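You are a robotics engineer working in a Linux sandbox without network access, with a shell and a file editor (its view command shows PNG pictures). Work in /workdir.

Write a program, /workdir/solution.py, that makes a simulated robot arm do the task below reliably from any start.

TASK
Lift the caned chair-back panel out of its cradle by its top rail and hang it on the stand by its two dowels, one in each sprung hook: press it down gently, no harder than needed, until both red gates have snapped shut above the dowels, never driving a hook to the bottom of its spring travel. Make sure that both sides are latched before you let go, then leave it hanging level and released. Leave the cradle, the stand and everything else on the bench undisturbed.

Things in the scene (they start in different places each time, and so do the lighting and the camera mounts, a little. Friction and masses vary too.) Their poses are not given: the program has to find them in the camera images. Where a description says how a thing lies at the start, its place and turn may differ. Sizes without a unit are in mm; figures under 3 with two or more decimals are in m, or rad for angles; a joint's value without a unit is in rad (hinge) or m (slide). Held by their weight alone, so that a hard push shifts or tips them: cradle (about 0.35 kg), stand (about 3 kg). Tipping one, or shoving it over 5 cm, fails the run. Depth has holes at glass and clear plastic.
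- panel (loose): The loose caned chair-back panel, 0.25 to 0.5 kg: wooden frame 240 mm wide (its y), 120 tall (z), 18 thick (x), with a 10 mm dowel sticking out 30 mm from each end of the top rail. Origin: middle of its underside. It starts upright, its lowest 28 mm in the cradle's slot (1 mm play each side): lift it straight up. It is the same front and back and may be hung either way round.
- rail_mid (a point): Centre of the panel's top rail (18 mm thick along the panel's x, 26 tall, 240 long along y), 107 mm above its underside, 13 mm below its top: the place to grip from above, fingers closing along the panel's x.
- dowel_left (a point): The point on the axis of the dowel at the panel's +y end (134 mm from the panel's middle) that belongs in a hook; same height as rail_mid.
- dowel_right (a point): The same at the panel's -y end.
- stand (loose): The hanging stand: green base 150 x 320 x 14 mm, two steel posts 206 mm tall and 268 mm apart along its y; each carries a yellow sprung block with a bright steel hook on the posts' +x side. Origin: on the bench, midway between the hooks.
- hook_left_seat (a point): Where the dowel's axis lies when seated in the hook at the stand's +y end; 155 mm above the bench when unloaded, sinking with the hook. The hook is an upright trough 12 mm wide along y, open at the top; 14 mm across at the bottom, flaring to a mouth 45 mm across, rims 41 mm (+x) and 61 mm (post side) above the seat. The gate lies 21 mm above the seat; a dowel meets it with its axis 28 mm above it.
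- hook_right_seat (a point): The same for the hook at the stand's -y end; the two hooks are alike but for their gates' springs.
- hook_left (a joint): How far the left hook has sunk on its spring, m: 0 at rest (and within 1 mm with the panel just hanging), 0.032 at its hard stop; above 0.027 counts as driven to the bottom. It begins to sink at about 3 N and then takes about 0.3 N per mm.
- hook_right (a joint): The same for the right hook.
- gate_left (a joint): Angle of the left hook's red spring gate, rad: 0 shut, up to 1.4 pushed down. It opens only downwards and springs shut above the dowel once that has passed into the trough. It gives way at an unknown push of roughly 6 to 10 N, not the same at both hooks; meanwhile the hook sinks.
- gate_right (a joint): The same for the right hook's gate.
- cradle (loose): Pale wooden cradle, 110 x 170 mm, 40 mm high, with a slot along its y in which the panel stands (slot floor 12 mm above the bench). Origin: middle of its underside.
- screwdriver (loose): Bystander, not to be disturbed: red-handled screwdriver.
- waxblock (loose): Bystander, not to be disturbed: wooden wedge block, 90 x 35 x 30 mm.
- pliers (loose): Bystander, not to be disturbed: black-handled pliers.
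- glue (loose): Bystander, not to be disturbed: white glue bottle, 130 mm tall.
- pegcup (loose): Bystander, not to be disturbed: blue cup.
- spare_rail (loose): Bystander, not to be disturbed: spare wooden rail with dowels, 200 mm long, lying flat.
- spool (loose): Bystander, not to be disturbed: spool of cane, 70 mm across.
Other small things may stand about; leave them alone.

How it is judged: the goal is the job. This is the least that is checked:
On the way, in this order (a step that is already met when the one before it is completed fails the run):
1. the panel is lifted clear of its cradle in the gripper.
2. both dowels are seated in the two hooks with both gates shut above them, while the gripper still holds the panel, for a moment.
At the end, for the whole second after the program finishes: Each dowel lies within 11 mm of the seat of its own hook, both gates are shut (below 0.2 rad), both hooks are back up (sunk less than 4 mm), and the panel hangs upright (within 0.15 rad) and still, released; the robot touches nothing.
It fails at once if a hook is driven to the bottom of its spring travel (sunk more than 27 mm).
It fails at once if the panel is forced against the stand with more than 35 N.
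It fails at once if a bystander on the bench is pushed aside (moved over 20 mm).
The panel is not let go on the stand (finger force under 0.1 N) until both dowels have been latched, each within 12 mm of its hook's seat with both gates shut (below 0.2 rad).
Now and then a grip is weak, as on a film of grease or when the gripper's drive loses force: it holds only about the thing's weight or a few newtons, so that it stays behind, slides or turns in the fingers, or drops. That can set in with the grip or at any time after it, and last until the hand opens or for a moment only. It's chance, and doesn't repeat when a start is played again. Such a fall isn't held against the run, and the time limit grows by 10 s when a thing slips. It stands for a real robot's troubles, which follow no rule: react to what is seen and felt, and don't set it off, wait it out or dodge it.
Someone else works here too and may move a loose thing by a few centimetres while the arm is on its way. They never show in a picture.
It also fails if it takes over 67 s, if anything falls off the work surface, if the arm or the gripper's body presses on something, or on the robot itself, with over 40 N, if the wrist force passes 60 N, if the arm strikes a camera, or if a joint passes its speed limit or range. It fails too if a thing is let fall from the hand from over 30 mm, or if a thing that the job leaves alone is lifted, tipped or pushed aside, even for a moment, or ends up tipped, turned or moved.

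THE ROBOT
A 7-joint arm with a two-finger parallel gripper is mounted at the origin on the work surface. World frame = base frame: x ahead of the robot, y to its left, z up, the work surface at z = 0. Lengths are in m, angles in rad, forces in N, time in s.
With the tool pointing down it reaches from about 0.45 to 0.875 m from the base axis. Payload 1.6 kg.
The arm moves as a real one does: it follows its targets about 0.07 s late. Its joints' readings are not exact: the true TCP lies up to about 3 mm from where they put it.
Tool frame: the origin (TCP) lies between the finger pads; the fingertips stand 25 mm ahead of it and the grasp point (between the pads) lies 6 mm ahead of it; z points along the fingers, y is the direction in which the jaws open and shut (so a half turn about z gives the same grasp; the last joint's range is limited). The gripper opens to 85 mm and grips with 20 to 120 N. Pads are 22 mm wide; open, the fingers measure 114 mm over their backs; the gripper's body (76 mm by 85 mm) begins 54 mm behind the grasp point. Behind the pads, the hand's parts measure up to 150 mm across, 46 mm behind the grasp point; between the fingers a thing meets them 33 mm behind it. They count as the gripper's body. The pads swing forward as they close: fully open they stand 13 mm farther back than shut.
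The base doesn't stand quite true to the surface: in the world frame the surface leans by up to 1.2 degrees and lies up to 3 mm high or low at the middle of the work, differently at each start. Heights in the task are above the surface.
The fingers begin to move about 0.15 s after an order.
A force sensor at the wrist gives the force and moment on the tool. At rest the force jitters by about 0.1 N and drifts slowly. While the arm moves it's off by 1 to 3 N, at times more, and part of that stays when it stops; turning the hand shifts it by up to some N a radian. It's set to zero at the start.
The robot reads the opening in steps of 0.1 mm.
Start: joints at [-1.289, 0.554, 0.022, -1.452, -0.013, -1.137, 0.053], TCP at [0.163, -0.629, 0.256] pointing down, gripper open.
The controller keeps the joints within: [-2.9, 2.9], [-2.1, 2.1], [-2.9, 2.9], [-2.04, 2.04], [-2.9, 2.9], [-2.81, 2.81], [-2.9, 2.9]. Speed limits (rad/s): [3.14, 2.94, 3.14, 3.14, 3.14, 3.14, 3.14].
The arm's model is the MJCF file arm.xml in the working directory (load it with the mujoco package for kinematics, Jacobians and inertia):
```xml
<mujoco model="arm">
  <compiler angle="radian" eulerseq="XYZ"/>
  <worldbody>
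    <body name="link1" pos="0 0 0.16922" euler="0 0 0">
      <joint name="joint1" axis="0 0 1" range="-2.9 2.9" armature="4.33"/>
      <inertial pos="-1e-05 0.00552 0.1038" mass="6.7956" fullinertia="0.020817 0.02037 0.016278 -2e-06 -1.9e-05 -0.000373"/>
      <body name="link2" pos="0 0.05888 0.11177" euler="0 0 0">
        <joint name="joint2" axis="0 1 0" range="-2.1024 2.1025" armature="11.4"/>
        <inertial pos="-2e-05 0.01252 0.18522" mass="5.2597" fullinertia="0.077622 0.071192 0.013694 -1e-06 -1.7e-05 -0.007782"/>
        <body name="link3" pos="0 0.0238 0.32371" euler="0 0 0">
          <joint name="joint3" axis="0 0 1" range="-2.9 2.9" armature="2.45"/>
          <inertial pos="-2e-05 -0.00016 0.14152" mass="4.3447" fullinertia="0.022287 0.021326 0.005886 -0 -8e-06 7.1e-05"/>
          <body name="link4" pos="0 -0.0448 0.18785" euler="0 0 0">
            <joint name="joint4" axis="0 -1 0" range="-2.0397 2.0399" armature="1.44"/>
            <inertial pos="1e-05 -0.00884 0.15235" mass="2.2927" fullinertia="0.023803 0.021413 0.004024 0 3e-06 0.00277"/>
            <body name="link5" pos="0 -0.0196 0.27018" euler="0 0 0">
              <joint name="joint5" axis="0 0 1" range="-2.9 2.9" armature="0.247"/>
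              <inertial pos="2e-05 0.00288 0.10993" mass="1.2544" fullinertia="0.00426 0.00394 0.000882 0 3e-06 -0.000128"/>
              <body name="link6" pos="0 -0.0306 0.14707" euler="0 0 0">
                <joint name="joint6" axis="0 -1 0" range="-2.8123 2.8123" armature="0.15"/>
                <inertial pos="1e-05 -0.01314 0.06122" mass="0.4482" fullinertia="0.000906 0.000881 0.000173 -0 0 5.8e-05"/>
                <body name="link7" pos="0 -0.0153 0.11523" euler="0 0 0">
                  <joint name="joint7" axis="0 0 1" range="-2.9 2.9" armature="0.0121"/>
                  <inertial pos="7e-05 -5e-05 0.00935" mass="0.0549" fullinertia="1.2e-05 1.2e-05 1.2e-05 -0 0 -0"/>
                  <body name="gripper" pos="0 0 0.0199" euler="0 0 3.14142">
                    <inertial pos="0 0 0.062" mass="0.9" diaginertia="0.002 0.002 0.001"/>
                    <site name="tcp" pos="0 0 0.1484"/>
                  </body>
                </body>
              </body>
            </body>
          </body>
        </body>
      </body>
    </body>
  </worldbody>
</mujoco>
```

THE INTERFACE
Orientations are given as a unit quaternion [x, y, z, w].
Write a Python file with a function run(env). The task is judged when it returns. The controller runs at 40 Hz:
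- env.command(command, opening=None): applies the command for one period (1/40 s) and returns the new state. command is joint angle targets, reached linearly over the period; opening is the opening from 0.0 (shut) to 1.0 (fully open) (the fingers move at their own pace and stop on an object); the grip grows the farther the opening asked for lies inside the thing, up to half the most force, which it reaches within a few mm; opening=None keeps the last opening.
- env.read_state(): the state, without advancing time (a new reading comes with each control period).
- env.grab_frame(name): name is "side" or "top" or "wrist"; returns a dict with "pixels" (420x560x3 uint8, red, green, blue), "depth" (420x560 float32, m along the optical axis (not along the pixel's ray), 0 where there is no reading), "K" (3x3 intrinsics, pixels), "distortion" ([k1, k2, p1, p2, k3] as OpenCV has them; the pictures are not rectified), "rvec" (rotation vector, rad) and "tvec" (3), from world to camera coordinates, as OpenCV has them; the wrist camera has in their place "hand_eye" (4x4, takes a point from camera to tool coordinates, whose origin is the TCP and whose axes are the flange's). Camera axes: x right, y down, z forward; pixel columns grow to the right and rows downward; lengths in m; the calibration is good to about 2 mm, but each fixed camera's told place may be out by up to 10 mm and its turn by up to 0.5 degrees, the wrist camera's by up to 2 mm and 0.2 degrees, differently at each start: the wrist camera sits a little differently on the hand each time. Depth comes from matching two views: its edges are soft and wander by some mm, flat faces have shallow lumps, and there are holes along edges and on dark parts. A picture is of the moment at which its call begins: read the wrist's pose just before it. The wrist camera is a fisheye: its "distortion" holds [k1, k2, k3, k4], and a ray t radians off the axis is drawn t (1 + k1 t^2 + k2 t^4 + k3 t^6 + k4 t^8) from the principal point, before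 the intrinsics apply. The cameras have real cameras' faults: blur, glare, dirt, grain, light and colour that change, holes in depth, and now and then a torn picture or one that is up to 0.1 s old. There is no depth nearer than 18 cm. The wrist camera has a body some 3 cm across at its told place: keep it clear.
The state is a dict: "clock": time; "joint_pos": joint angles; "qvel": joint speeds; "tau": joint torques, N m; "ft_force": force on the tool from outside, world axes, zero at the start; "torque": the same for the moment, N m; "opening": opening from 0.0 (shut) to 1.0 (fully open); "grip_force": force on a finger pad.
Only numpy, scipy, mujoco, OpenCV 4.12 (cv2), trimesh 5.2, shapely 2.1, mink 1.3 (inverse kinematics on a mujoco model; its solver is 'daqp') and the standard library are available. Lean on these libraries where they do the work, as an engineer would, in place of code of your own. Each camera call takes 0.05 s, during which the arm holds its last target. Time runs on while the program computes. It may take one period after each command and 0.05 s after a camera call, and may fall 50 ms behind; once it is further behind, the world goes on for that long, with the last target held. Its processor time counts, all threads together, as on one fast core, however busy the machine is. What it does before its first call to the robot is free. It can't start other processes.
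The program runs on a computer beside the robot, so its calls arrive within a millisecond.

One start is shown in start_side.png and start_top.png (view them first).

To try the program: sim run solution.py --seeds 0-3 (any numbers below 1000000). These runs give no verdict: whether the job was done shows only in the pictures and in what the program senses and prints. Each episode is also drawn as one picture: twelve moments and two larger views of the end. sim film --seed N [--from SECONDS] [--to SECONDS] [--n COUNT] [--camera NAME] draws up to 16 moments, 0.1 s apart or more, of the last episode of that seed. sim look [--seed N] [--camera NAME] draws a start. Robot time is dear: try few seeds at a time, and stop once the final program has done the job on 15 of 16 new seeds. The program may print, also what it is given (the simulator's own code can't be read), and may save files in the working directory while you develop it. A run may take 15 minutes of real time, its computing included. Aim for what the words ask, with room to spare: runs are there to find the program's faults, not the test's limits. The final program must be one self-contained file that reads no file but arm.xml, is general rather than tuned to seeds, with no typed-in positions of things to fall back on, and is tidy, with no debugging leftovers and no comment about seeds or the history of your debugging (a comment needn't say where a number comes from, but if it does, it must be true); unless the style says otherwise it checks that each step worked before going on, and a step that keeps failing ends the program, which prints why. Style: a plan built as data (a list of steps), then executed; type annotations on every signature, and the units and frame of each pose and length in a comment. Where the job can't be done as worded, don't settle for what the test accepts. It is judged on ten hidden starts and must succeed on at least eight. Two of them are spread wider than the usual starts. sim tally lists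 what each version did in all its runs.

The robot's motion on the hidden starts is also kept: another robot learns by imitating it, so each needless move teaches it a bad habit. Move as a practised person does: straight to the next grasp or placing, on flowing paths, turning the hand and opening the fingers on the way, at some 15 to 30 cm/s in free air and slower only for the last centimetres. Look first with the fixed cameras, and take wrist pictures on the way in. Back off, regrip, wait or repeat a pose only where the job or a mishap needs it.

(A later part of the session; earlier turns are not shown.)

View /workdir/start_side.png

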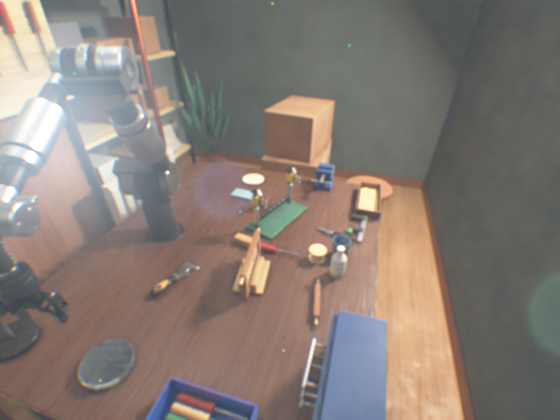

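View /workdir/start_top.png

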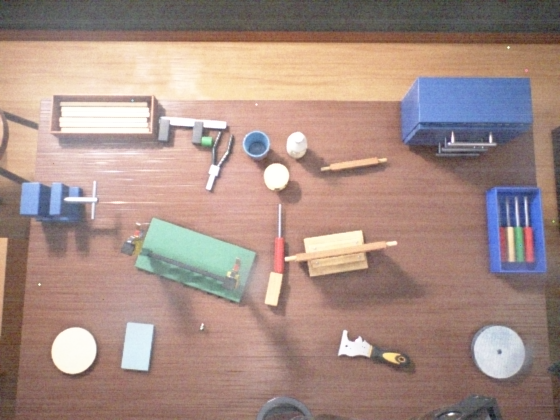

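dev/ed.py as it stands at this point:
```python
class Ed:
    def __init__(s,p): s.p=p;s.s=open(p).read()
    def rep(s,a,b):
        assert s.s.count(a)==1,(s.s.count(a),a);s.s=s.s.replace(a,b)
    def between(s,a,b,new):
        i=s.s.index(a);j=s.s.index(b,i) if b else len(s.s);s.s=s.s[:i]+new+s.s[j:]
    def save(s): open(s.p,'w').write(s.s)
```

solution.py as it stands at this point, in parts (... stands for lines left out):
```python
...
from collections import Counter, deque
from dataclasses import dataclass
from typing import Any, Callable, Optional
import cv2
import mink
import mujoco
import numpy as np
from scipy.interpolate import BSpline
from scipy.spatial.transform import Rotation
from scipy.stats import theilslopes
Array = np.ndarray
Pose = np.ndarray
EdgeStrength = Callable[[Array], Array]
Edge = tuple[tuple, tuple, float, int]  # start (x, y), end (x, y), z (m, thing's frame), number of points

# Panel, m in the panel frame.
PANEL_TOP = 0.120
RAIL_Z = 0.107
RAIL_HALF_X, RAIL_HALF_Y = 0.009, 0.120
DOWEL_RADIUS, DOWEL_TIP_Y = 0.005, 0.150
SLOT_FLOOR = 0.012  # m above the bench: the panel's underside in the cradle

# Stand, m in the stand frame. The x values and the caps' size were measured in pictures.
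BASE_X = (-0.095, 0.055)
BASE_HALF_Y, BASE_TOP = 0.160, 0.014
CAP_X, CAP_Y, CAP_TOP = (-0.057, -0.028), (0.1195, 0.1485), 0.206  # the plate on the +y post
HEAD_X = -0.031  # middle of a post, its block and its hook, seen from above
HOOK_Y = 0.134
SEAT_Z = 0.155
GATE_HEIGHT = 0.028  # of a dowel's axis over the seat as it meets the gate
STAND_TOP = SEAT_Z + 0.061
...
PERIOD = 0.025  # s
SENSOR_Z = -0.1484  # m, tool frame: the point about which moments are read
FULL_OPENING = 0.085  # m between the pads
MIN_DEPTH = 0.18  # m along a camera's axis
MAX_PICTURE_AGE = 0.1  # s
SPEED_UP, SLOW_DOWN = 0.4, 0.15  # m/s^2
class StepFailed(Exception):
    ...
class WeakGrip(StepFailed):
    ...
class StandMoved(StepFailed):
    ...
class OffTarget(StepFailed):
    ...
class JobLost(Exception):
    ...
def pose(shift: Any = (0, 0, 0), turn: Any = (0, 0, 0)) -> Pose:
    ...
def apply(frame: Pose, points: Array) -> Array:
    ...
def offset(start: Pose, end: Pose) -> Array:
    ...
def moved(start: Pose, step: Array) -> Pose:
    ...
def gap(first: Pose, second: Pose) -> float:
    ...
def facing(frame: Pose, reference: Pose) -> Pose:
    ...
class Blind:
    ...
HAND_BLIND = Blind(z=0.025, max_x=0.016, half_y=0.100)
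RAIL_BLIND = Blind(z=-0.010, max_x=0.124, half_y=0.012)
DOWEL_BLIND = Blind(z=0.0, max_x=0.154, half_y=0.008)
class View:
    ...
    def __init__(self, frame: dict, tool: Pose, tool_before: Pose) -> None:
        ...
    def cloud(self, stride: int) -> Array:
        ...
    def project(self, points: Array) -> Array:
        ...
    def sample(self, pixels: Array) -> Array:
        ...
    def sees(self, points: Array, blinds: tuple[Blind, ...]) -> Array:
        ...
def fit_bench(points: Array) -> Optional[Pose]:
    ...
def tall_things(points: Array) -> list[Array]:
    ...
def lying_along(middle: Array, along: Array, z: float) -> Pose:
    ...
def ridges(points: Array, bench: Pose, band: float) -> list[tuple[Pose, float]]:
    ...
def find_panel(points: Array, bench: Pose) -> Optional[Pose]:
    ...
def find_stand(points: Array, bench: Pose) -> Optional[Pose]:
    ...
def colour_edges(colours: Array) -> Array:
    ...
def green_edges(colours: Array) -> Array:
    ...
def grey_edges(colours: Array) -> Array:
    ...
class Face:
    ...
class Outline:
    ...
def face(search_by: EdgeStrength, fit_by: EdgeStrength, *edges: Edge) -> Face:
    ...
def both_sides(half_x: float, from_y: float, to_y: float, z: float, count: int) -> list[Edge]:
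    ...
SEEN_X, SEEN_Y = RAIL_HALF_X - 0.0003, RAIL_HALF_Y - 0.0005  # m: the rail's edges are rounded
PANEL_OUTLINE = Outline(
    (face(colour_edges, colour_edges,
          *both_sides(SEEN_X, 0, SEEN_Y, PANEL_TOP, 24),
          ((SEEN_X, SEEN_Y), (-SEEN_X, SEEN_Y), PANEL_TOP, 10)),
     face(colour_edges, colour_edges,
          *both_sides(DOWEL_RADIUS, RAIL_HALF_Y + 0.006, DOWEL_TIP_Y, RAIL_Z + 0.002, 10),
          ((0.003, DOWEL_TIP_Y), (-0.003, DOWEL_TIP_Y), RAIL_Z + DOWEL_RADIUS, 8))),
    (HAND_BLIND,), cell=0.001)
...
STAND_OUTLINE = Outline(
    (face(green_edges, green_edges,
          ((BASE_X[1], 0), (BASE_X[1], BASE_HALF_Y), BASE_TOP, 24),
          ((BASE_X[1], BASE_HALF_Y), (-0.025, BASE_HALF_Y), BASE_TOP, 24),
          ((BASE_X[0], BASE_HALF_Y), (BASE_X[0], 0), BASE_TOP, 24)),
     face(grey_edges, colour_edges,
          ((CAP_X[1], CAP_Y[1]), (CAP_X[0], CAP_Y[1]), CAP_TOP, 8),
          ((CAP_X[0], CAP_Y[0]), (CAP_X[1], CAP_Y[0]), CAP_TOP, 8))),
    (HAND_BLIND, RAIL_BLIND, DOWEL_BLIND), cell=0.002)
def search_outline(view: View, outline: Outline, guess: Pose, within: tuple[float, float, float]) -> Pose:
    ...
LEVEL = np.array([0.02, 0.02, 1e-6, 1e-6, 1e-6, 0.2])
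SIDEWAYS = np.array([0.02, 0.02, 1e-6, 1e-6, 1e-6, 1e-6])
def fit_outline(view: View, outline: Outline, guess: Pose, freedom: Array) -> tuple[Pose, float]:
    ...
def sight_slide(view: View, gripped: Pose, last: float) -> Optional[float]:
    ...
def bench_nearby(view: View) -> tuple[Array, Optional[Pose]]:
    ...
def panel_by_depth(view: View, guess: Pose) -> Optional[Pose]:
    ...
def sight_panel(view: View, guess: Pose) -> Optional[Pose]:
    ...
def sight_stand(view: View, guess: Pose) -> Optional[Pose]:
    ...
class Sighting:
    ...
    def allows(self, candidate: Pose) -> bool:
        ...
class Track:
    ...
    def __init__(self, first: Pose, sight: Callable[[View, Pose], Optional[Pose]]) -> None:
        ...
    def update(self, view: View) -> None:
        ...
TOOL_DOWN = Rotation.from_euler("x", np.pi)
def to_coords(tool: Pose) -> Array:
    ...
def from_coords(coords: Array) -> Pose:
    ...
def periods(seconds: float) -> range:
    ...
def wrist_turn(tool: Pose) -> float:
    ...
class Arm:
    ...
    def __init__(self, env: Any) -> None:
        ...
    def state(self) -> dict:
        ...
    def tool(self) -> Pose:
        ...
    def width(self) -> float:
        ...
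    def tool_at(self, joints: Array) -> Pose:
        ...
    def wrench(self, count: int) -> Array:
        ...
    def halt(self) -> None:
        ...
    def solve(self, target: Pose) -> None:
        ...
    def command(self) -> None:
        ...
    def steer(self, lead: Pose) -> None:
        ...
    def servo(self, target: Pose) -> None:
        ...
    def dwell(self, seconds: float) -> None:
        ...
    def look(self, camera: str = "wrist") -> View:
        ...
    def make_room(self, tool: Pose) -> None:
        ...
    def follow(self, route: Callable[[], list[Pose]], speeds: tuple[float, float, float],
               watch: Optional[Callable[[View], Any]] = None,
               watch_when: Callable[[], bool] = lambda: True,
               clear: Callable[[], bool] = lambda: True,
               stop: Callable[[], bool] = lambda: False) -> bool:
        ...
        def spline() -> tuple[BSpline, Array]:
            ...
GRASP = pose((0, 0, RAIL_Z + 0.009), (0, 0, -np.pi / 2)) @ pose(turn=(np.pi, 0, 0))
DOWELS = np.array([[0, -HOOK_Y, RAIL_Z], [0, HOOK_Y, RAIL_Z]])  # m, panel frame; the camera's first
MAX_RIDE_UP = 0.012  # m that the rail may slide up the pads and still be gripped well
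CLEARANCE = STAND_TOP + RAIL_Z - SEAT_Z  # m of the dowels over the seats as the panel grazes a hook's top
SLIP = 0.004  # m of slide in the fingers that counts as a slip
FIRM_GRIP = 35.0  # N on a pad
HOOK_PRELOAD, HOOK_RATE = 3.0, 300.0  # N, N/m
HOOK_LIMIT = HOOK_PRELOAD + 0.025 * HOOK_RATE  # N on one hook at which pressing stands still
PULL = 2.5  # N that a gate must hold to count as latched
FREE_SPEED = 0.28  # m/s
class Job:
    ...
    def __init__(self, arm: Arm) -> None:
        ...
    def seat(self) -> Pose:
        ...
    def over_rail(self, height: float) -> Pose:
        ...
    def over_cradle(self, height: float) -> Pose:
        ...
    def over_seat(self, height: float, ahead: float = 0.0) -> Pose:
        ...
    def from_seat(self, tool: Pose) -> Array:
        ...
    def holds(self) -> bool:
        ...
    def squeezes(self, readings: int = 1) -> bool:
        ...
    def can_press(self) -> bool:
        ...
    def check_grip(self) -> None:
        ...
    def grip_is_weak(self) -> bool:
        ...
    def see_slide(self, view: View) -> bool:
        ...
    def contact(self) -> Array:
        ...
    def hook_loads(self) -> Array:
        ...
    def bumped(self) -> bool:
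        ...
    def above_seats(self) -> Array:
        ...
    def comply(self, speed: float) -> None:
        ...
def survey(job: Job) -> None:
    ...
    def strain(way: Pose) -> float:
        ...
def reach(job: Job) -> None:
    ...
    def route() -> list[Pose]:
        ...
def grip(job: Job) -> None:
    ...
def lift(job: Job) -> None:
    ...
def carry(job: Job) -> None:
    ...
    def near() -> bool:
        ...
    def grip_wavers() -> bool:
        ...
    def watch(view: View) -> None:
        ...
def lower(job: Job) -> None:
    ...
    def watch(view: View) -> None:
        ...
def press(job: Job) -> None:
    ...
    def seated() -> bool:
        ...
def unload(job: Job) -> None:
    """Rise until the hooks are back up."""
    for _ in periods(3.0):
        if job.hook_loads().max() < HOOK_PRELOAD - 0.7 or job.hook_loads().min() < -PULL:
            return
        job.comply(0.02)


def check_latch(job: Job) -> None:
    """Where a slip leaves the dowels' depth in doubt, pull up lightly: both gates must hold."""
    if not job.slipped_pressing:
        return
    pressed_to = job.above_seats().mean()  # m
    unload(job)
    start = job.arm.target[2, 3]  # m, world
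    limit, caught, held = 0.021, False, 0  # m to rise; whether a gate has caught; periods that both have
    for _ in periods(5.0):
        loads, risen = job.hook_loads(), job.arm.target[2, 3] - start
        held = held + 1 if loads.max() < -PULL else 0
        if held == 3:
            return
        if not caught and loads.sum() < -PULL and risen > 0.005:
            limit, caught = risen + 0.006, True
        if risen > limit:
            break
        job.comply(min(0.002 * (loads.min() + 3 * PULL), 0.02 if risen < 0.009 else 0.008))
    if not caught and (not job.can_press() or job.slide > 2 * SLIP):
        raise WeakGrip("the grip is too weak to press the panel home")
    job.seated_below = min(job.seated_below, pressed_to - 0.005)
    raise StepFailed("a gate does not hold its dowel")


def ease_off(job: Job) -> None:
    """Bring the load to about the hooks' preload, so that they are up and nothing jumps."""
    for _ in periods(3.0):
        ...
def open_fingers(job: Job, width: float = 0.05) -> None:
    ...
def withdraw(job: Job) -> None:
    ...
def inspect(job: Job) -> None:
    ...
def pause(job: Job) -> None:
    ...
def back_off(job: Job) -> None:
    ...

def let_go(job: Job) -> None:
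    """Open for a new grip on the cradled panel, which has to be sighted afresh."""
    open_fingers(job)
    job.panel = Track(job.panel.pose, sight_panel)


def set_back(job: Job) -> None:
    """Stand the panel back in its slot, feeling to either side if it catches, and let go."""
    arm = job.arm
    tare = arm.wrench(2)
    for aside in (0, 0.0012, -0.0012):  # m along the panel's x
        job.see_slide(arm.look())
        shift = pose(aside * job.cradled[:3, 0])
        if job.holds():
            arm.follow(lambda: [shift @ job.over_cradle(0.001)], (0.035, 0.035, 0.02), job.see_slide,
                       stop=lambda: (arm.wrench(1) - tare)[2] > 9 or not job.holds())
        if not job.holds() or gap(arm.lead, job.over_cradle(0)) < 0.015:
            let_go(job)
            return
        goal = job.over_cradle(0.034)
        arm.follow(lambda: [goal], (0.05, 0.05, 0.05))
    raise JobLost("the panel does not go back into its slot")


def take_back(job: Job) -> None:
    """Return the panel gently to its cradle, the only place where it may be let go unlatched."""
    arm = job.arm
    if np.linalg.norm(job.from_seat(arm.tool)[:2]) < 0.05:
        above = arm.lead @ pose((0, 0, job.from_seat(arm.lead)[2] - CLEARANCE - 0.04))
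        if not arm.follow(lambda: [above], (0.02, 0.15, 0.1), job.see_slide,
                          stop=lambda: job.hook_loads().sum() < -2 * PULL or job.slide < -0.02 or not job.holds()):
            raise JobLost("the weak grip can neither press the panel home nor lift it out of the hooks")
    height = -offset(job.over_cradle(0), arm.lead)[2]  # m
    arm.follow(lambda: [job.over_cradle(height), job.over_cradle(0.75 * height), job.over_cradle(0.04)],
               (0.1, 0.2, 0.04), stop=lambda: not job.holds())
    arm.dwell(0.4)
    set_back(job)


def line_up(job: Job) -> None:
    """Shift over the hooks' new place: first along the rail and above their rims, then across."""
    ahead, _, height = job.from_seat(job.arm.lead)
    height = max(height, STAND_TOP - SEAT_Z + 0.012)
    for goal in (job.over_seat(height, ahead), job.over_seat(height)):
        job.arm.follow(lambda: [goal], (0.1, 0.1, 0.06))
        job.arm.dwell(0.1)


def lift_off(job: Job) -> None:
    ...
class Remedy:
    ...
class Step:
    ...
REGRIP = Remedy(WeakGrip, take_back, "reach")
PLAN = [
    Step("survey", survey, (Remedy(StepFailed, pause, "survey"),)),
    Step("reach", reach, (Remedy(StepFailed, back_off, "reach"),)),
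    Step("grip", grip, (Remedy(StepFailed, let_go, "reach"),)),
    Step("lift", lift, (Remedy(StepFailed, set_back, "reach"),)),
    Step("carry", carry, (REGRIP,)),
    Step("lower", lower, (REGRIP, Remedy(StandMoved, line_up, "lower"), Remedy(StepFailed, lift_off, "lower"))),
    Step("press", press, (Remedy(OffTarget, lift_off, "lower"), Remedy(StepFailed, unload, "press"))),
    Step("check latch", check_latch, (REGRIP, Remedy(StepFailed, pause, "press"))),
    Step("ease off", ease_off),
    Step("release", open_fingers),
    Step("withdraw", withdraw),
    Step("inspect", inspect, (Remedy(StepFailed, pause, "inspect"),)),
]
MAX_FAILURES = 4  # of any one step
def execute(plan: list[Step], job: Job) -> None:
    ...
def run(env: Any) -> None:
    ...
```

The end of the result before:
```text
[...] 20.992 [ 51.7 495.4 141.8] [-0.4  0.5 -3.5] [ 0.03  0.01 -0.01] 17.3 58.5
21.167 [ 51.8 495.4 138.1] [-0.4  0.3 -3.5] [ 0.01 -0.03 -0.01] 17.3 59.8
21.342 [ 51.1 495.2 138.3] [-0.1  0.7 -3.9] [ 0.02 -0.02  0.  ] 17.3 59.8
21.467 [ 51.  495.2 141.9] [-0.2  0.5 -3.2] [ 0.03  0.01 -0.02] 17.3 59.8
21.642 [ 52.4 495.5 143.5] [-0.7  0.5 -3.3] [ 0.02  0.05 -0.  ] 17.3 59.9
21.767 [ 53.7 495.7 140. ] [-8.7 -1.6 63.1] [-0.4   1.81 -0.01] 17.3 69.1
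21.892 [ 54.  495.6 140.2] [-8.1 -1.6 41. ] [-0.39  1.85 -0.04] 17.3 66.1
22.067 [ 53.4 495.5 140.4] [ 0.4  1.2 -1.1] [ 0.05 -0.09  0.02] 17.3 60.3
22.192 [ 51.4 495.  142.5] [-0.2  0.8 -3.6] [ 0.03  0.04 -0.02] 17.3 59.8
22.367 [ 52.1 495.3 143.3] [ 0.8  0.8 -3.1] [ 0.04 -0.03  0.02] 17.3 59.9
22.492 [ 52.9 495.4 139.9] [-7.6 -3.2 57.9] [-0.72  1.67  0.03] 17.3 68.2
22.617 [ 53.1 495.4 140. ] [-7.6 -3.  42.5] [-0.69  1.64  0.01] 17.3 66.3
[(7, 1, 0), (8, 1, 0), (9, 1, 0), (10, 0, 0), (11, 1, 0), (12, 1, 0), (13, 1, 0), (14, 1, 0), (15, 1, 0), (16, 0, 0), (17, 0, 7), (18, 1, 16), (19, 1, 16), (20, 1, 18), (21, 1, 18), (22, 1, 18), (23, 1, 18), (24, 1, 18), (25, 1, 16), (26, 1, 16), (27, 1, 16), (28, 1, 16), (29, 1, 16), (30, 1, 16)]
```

```bash
cd /workdir; python - <<'E'
import sys;sys.path.insert(0,'dev')
from ed import Ed
e=Ed('solution.py')
e.between("def check_latch(","    if not caught and (not",'''def check_latch(job: Job) -> None:
    """Where a slip leaves the dowels' depth in doubt, pull up lightly: both gates must catch together."""
    if not job.slipped_pressing:
        return
    arm = job.arm
    pressed_to = job.above_seats().mean()  # m
    unload(job)
    for _ in range(2):
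        job.see_slide(arm.look())
    start = arm.target[2, 3]  # m, world
    limit, caught, held = 0.021, False, 0  # m to rise; whether a gate has caught; periods that both have
    for _ in periods(5.0):
        loads, risen = job.hook_loads(), arm.target[2, 3] - start
        held = held + 1 if loads.max() < -PULL else 0
        if held >= 3 and job.above_seats()[0] + job.slide < GATE_HEIGHT:
            return
        if not caught and loads.sum() < -PULL and risen > 0.005:
            limit, caught = risen + 0.003, True
        if risen > limit:
            break
        job.comply(min(0.002 * (loads.min() + 3 * PULL), 0.02 if risen < 0.009 else 0.008))
''')
e.between("def set_back(","def line_up",'''def set_back(job: Job) -> None:
    """Stand the panel back in its slot, feeling to either side if it catches, and let go."""
    arm = job.arm
    tare = arm.wrench(2)

    def move(aside: float, height: float, speed: float, guarded: bool = True) -> bool:
        """Bring the panel `aside` (x) and `height` (z) from where it stood (m, panel frame) at `speed` (m/s)."""
        goal = pose(aside * job.cradled[:3, 0]) @ job.over_cradle(height)
        return arm.follow(lambda: [goal], (speed, speed, min(speed, 0.015)),
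                          stop=lambda: guarded and (arm.wrench(1) - tare)[2] > 8)

    def in_slot() -> bool:
        """Whether the panel has stayed in the slot or entered it."""
        return not job.holds() or -offset(job.over_cradle(0), arm.tool)[2] < SLOT_DEPTH - 0.006

    if not in_slot():
        for _ in range(2):
            job.see_slide(arm.look())
    aside, tries = 0.0, [0.0, 0.0013, -0.0013, 0.0026, -0.0026]  # m
    while not in_slot():
        if not tries:
            raise JobLost("the panel does not go back into its slot")
        aside = tries.pop(0)
        move(aside, SLOT_DEPTH + 0.009, 0.08, guarded=False)
        move(aside, SLOT_DEPTH - 0.012, 0.012)
    if job.holds():
        move(aside, 0.002, 0.03)
    let_go(job)


''')
e.rep("SLOT_FLOOR = 0.012  # m above the bench: the panel's underside in the cradle\n","\n# Cradle, m.\nSLOT_FLOOR = 0.012  # above the bench\nSLOT_DEPTH = 0.028\n")
e.rep("job.over_cradle(0.04)]","job.over_cradle(0.045)]")
e.save()
E
cat solution.py dev/wrap.py dev/weak.py > dev/try.py; sim run dev/try.py --seeds 4-6 | grep -v -e drawn -e printed
```

```text
seed 4: ran (22.28 s, 0.06 s of it while the program computed)
  peaks (forces smoothed over 0.04 s; joint_speed as a share of its limit): {'wrist_N': 51.42, 'joint_speed': 0.24}
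    'check latch' failed at 13.1 s: the grip is too weak to press the panel home
    Stopped: the panel does not go back into its slot
    tag 0.01428 grip 4.4 lift 5.1 carry 5.9 lower 8.2 press 9.5 check 10.7
    peak [6.  5.8] end h [35.5 35.7] xyz/yaw [-0.6 -0.3 35.6  0.5] inhand [-0.7  0.7] blind 2 slip True 15
seed 5: ran (17.75 s, 0.05 s of it while the program computed)
  peaks (forces smoothed over 0.04 s; joint_speed as a share of its limit): {'wrist_N': 15.73, 'joint_speed': 0.23}
    Done: the panel hangs latched on the stand.
    tag 0.01045 grip 4.3 lift 5.0 carry 5.8 lower 7.9 press 9.2 check 12.1 ease  14.0 relea 14.9 withd 15.1 inspe 16.3
    peak [7.3 8.8] end h [-18.3   1.3] xyz/yaw [ 0.6  0.2 -8.5  5.4] inhand [-0.5  0.2] blind 2 slip True 19
seed 6: ran (14.68 s, 0.06 s of it while the program computed)
  peaks (forces smoothed over 0.04 s; joint_speed as a share of its limit): {'wrist_N': 21.18, 'joint_speed': 0.27}
    Done: the panel hangs latched on the stand.
    tag -0.01477 grip 3.1 lift 3.9 carry 4.7 lower 6.9 press 8.2 check 9.9 ease  10.9 relea 11.8 withd 12.1 inspe 13.2
    peak [7.  6.1] end h [-7.8  1.3] xyz/yaw [ 0.6 -0.  -3.3 -0.8] inhand [ 0.4 -0. ] blind 0 slip True 3
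3 run
Traceback (most recent call last):
  File "<stdin>", line 58, in <module>
  File "/workdir/dev/ed.py", line 4, in rep
    assert s.s.count(a)==1,(s.s.count(a),a);s.s=s.s.replace(a,b)
           ^^^^^^^^^^^^^^^
AssertionError: (0, 'job.over_cradle(0.04)]')
```

```bash
cd /workdir; sed -n '/^def lower/,$p' solution.py
```

```text
def lower(job: Job) -> None:
    """Go down between the hooks until the dowels are in their mouths, still watching the stand."""
    arm = job.arm
    aimed_at = job.seat

    def watch(view: View) -> None:
        """Follow the panel in the fingers and the stand on the bench."""
        job.see_slide(view)
        job.stand.update(view)
        if np.linalg.norm(offset(aimed_at, job.seat)[:2]) > 0.008:
            raise StandMoved("the stand is not where it was")

    arrived = arm.follow(lambda: [job.over_seat(GATE_HEIGHT + 0.006)], (0.12, 0.16, 0.035), watch,
                         clear=lambda: job.stand.sure, stop=lambda: job.bumped() or not job.can_press())
    job.check_grip()
    if not arrived:
        raise OffTarget("the panel touched the stand too high up")
    job.tare = arm.wrench(10)
    job.met_at, job.slipped_pressing, job.seated_below = np.full(2, -np.inf), False, 0.005 - min(job.slide, 0)


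def press(job: Job) -> None:
    """Press down, ever slower as the load grows, just until both dowels bear on their seats.

    A hook's load tells how far it has sunk, and so how high its dowel is above the seat:
    28 mm as it meets the gate, over 10 mm while the gate holds out, nothing after the snap.
    If the grip slips, the verdict is left to check_latch().
    """
    arm = job.arm
    slide_before = job.slide

    def seated() -> bool:
        """Whether both dowels have passed their gates and bear on their seats."""
        heights = job.above_seats()
        if job.hook_loads().min() < 2.0:
            return False
        if job.slipped_pressing:
            return heights[0] + job.slide < 0.007 and heights.mean() < job.seated_below
        return (job.met_at - heights).min() > 0.020 and heights.max() + job.slide < 0.007 + 2 * abs(job.slide)

    looked_at = GATE_HEIGHT - job.slide  # m: the dowels' mean height at the last picture
    stalled = borne = 0  # periods
    unclear = 0  # pictures in a row
    for _ in periods(10.0):
        loads, heights = job.hook_loads(), job.above_seats()
        job.met_at = np.where(loads > 2.0, np.maximum(job.met_at, heights), job.met_at)
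        to_go, spare = heights.max() + job.slide, HOOK_LIMIT - loads.max()  # m, N
        if job.met_at.min() == -np.inf and to_go < GATE_HEIGHT - 0.010 - 2 * abs(job.slide):
            raise OffTarget("a dowel has missed its hook")
        speed = np.clip(0.008 * spare, -0.01, 0.03 if to_go > 0.018 else 0.018)  # m/s
        job.comply(0 if borne or unclear or not job.squeezes() else -speed)
        stalled = stalled + 1 if spare < 0.3 else 0
        borne = borne + 1 if seated() else 0
        # What gives way may be the gates or the grip: a picture tells which.
        if borne >= 3 or unclear or heights.mean() < looked_at - 0.006:
            looked_at = heights.mean()
            unclear = 0 if job.see_slide(arm.look()) else unclear + 1
            if unclear == 3 or abs(job.slide - slide_before) > SLIP:
                job.slipped_pressing, unclear = True, 0
        job.slipped_pressing |= not job.squeezes()
        if borne >= 3 and not unclear and seated():
            return
        if not job.can_press() or job.slide > max(MAX_RIDE_UP, slide_before + SLIP) or heights.mean() < -MAX_RIDE_UP:
            job.slipped_pressing = True
            return
        if stalled * PERIOD > 1.5:
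            break
    raise StepFailed("a gate does not give way within its hook's travel")


def unload(job: Job) -> None:
    """Rise until the hooks are back up."""
    for _ in periods(3.0):
        if job.hook_loads().max() < HOOK_PRELOAD - 0.7 or job.hook_loads().min() < -PULL:
            return
        job.comply(0.02)


def check_latch(job: Job) -> None:
    """Where a slip leaves the dowels' depth in doubt, pull up lightly: both gates must hold."""
    if not job.slipped_pressing:
        return
    pressed_to = job.above_seats().mean()  # m
    unload(job)
    start = job.arm.target[2, 3]  # m, world
    limit, caught, held = 0.021, False, 0  # m to rise; whether a gate has caught; periods that both have
    for _ in periods(5.0):
        loads, risen = job.hook_loads(), job.arm.target[2, 3] - start
        held = held + 1 if loads.max() < -PULL else 0
        if held == 3:
            return
        if not caught and loads.sum() < -PULL and risen > 0.005:
            limit, caught = risen + 0.006, True
        if risen > limit:
            break
        job.comply(min(0.002 * (loads.min() + 3 * PULL), 0.02 if risen < 0.009 else 0.008))
    if not caught and (not job.can_press() or job.slide > 2 * SLIP):
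        raise WeakGrip("the grip is too weak to press the panel home")
    job.seated_below = min(job.seated_below, pressed_to - 0.005)
    raise StepFailed("a gate does not hold its dowel")


def ease_off(job: Job) -> None:
    """Bring the load to about the hooks' preload, so that they are up and nothing jumps."""
    for _ in periods(3.0):
        loads = job.hook_loads()
        if loads.min() > 0.7 and loads.mean() < HOOK_PRELOAD + 0.3:
            return
        job.comply(0.015 if loads.mean() > HOOK_PRELOAD else -0.02)
    raise StepFailed("the hooks do not take the panel's weight")


def open_fingers(job: Job, width: float = 0.05) -> None:
    """Open to `width` (m), returning as soon as the pads are well clear of the rail."""
    job.arm.opening = width / FULL_OPENING
    for _ in periods(1.5):
        job.arm.dwell(PERIOD)
        if job.arm.width > 0.6 * width:
            return
    raise StepFailed("the fingers do not open")


def withdraw(job: Job) -> None:
    """Rise straight off the rail."""
    goal = job.arm.lead @ pose((0, 0, -0.12))
    job.arm.follow(lambda: [goal], (0.1, 0.2, 0.15))
    job.arm.dwell(0.45)


def inspect(job: Job) -> None:
    """See in the wrist's depth that the rail hangs level at the height of the seats."""
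    x, y, z = apply(np.linalg.inv(job.seat), job.arm.look().cloud(2)).T
    on_rail = (np.abs(x) < 0.007) & (np.abs(y) < 0.11) & (np.abs(z - 0.02) < 0.03)
    if on_rail.sum() < 20:
        raise StepFailed("the panel is not to be seen on the stand")
    slope, middle = theilslopes(z[on_rail] - PANEL_TOP + RAIL_Z, y[on_rail])[:2]
    heights = middle + slope * DOWELS[:, 1]  # m over the seats
    if np.abs(heights).max() > 0.009:
        raise StepFailed(f"the dowels lie {np.round(1000 * heights)} mm above their seats")


# -------------------------------------------------------------- recoveries

def pause(job: Job) -> None:
    """Let a fresh picture come."""
    job.arm.dwell(MAX_PICTURE_AGE)


def back_off(job: Job) -> None:
    """Rise until the wrist's depth shows the panel again."""
    goal = job.arm.lead.copy()
    goal[2, 3] = max(goal[2, 3], job.over_rail(0.15)[2, 3])
    job.arm.follow(lambda: [goal], (0.1, 0.2, 0.1))
    job.panel = Track(job.panel.pose, sight_panel)


def let_go(job: Job) -> None:
    """Open for a new grip on the cradled panel, which has to be sighted afresh."""
    open_fingers(job)
    job.panel = Track(job.panel.pose, sight_panel)


def set_back(job: Job) -> None:
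    """Stand the panel back in its slot, feeling to either side if it catches, and let go."""
    arm = job.arm
    tare = arm.wrench(2)
    for aside in (0, 0.0012, -0.0012):  # m along the panel's x
        job.see_slide(arm.look())
        shift = pose(aside * job.cradled[:3, 0])
        if job.holds():
            arm.follow(lambda: [shift @ job.over_cradle(0.001)], (0.035, 0.035, 0.02), job.see_slide,
                       stop=lambda: (arm.wrench(1) - tare)[2] > 9 or not job.holds())
        if not job.holds() or gap(arm.lead, job.over_cradle(0)) < 0.015:
            let_go(job)
            return
        goal = job.over_cradle(0.034)
        arm.follow(lambda: [goal], (0.05, 0.05, 0.05))
    raise JobLost("the panel does not go back into its slot")


def take_back(job: Job) -> None:
    """Return the panel gently to its cradle, the only place where it may be let go unlatched."""
    arm = job.arm
    if np.linalg.norm(job.from_seat(arm.tool)[:2]) < 0.05:
        above = arm.lead @ pose((0, 0, job.from_seat(arm.lead)[2] - CLEARANCE - 0.04))
        if not arm.follow(lambda: [above], (0.02, 0.15, 0.1), job.see_slide,
                          stop=lambda: job.hook_loads().sum() < -2 * PULL or job.slide < -0.02 or not job.holds()):
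            raise JobLost("the weak grip can neither press the panel home nor lift it out of the hooks")
    height = -offset(job.over_cradle(0), arm.lead)[2]  # m
    arm.follow(lambda: [job.over_cradle(height), job.over_cradle(0.75 * height), job.over_cradle(0.04)],
               (0.1, 0.2, 0.04), stop=lambda: not job.holds())
    arm.dwell(0.4)
    set_back(job)


def line_up(job: Job) -> None:
    """Shift over the hooks' new place: first along the rail and above their rims, then across."""
    ahead, _, height = job.from_seat(job.arm.lead)
    height = max(height, STAND_TOP - SEAT_Z + 0.012)
    for goal in (job.over_seat(height, ahead), job.over_seat(height)):
        job.arm.follow(lambda: [goal], (0.1, 0.1, 0.06))
        job.arm.dwell(0.1)


def lift_off(job: Job) -> None:
    """Rise clear of whatever the panel touched, sighting the stand afresh, and line up with it."""
    goal = job.arm.lead @ pose((0, 0, -0.025))
    job.stand = Track(job.stand.pose, sight_stand)
    job.arm.follow(lambda: [goal], (0.06, 0.06, 0.05), job.stand.update,
                   clear=lambda: job.stand.sure or gap(job.arm.lead, goal) > 0.002)
    line_up(job)


# -------------------------------------------------------------------- plan

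@dataclass(frozen=True)
class Remedy:
    """After a failure of this kind, `action` runs and the plan goes on at the step named `resume`."""
    failure: type[StepFailed]
    action: Callable[[Job], None]
    resume: str


@dataclass(frozen=True)
class Step:
    """An action that checks its own outcome, with the remedies for its failures; the first that fits is used."""
    name: str
    action: Callable[[Job], None]
    remedies: tuple[Remedy, ...] = ()


REGRIP = Remedy(WeakGrip, take_back, "reach")
PLAN = [
    Step("survey", survey, (Remedy(StepFailed, pause, "survey"),)),
    Step("reach", reach, (Remedy(StepFailed, back_off, "reach"),)),
    Step("grip", grip, (Remedy(StepFailed, let_go, "reach"),)),
    Step("lift", lift, (Remedy(StepFailed, set_back, "reach"),)),
    Step("carry", carry, (REGRIP,)),
    Step("lower", lower, (REGRIP, Remedy(StandMoved, line_up, "lower"), Remedy(StepFailed, lift_off, "lower"))),
    Step("press", press, (Remedy(OffTarget, lift_off, "lower"), Remedy(StepFailed, unload, "press"))),
    Step("check latch", check_latch, (REGRIP, Remedy(StepFailed, pause, "press"))),
    Step("ease off", ease_off),
    Step("release", open_fingers),
    Step("withdraw", withdraw),
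    Step("inspect", inspect, (Remedy(StepFailed, pause, "inspect"),)),
]
MAX_FAILURES = 4  # of any one step


def execute(plan: list[Step], job: Job) -> None:
    """Work through the plan; raises JobLost when a step keeps failing."""
    names = [step.name for step in plan]
    failures: Counter[str] = Counter()
    index = 0
    while index < len(plan):
        step = plan[index]
        try:
            step.action(job)
            index += 1
        except StepFailed as failure:
            failures[step.name] += 1
            print(f"'{step.name}' failed at {job.arm.state['clock']:.1f} s: {failure}")
            remedy = next((remedy for remedy in step.remedies if isinstance(failure, remedy.failure)), None)
            if remedy is None or failures[step.name] == MAX_FAILURES:
                raise JobLost(f"'{step.name}' cannot be made to work: {failure}") from failure
            remedy.action(job)
            index = names.index(remedy.resume)


def run(env: Any) -> None:
    """Do the job, or say why it could not be done."""
    cv2.setNumThreads(1)
    try:
        execute(PLAN, Job(Arm(env)))
        print("Done: the panel hangs latched on the stand.")
    except (JobLost, StepFailed) as reason:
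        print(f"Stopped: {reason}")
```

```bash
cd /workdir; python - <<'E' || exit 1
import sys;sys.path.insert(0,'dev')
from ed import Ed
e=Ed('solution.py')
e.between("def check_latch(job","    if not caught and (not",'''def check_latch(job: Job) -> None:
    """Where a slip leaves the dowels' depth in doubt, pull up lightly: both gates must catch together."""
    if not job.slipped_pressing:
        return
    arm = job.arm
    pressed_to = job.above_seats().mean()  # m
    unload(job)
    for _ in range(2):
        job.see_slide(arm.look())
    start = arm.target[2, 3]  # m, world
    limit, caught, held = 0.021, False, 0  # m to rise; whether a gate has caught; periods that both have
    for _ in periods(5.0):
        loads, risen = job.hook_loads(), arm.target[2, 3] - start  # N, m
        held = held + 1 if loads.max() < -PULL else 0
        if held >= 3 and job.above_seats()[0] + job.slide < GATE_HEIGHT:
            return
        if not caught and loads.sum() < -PULL and risen > 0.005:
            limit, caught = risen + 0.003, True
        if risen > limit:
            break
        job.comply(min(0.002 * (loads.min() + 3 * PULL), 0.015 if risen < 0.007 else 0.008))
''')
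e.between("def set_back(","def take_back",'''def set_back(job: Job) -> None:
    """Stand the panel back in its slot, feeling to either side if it catches, and let go."""
    arm = job.arm
    tare = arm.wrench(2)

    def move(aside: float, height: float, speed: float, guarded: bool = True) -> None:
        """Bring the panel `aside` (x) and `height` (z) from where it stood (m, panel frame) at `speed` (m/s)."""
        goal = pose(aside * job.cradled[:3, 0]) @ job.over_cradle(height)
        arm.follow(lambda: [goal], (speed, speed, min(speed, 0.015)),
                   stop=lambda: guarded and (arm.wrench(1) - tare)[2] > 8)

    def in_slot() -> bool:
        """Whether the panel has stayed in the slot or entered it."""
        return not job.holds() or -offset(job.over_cradle(0), arm.tool)[2] < SLOT_DEPTH - 0.006

    if not in_slot():
        for _ in range(2):
            job.see_slide(arm.look())
    aside, tries = 0.0, [0.0, 0.0013, -0.0013, 0.0026, -0.0026]  # m along the panel's x
    while not in_slot():
        if not tries:
            raise JobLost("the panel does not go back into its slot")
        aside = tries.pop(0)
        move(aside, SLOT_DEPTH + 0.008, 0.08, guarded=False)
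        move(aside, SLOT_DEPTH - 0.012, 0.01)
    if job.holds():
        move(aside, 0.002, 0.03)
    let_go(job)


''')
e.rep("SLOT_FLOOR = 0.012  # m above the bench: the panel's underside in the cradle\n","\n# Cradle, m.\nSLOT_FLOOR = 0.012  # above the bench\nSLOT_DEPTH = 0.028\n")
e.rep("job.over_cradle(0.04)]","job.over_cradle(0.045)]")
e.rep("""    if job.holds():
        move(aside, 0.002""","""    if job.holds() and gap(arm.lead, job.over_cradle(0)) > 0.003:
        move(aside, 0.002""")
e.save()
E
cat solution.py dev/wrap.py dev/weak.py > dev/try.py; sim run dev/try.py --seeds 4-6 | grep -v -e drawn -e printed
```

```text
seed 4: ran (34.76 s, 0.06 s of it while the program computed)
  peaks (forces smoothed over 0.04 s; joint_speed as a share of its limit): {'wrist_N': 12.81, 'joint_speed': 0.24}
    'check latch' failed at 13.3 s: the grip is too weak to press the panel home
    Done: the panel hangs latched on the stand.
    tag 0.01428 grip 4.4 lift 5.1 carry 5.9 lower 8.2 press 9.5 check 10.7 reach 24.7 grip 25.1 lift 25.6 carry 26.4 lower 28.7 press 30.0 check 31.7 ease  31.7 relea 31.9 withd 32.1 inspe 33.3
    peak [7.  5.8] end h [ 0.4 -0.3] xyz/yaw [ 0.3 -0.5 -0.9  1.6] inhand [-0.6  0.8] blind 3 slip False 0
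seed 5: ran (20.97 s, 0.07 s of it while the program computed)
  peaks (forces smoothed over 0.04 s; joint_speed as a share of its limit): {'wrist_N': 14.43, 'joint_speed': 0.23}
    'check latch' failed at 12.9 s: a gate does not hold its dowel
    Done: the panel hangs latched on the stand.
    tag 0.01045 grip 4.3 lift 5.1 carry 5.9 lower 7.9 press 9.2 check 11.1 press 13.0 check 14.8 ease  17.2 relea 18.1 withd 18.3 inspe 19.5
    peak [ 6.9 10.4] end h [-19.7 -10.4] xyz/yaw [  0.6  -0.4 -15.    4.7] inhand [ 0.1 -0.2] blind 2 slip True 21
seed 6: ran (16.17 s, 0.07 s of it while the program computed)
  peaks (forces smoothed over 0.04 s; joint_speed as a share of its limit): {'wrist_N': 20.02, 'joint_speed': 0.27}
    'lift' failed at 4.0 s: the grip is too weak to lift the panel
    Done: the panel hangs latched on the stand.
    tag -0.01477 grip 3.1 lift 3.9 reach 4.3 grip 4.5 lift 5.0 carry 5.8 lower 8.1 press 9.3 check 11.1 ease  12.4 relea 13.3 withd 13.5 inspe 14.7
    peak [7.2 5.7] end h [-5.6  3.9] xyz/yaw [ 0.3 -0.1 -0.9 -1.1] inhand [ 0.5 -0.1] blind 0 slip True 5
3 run
```

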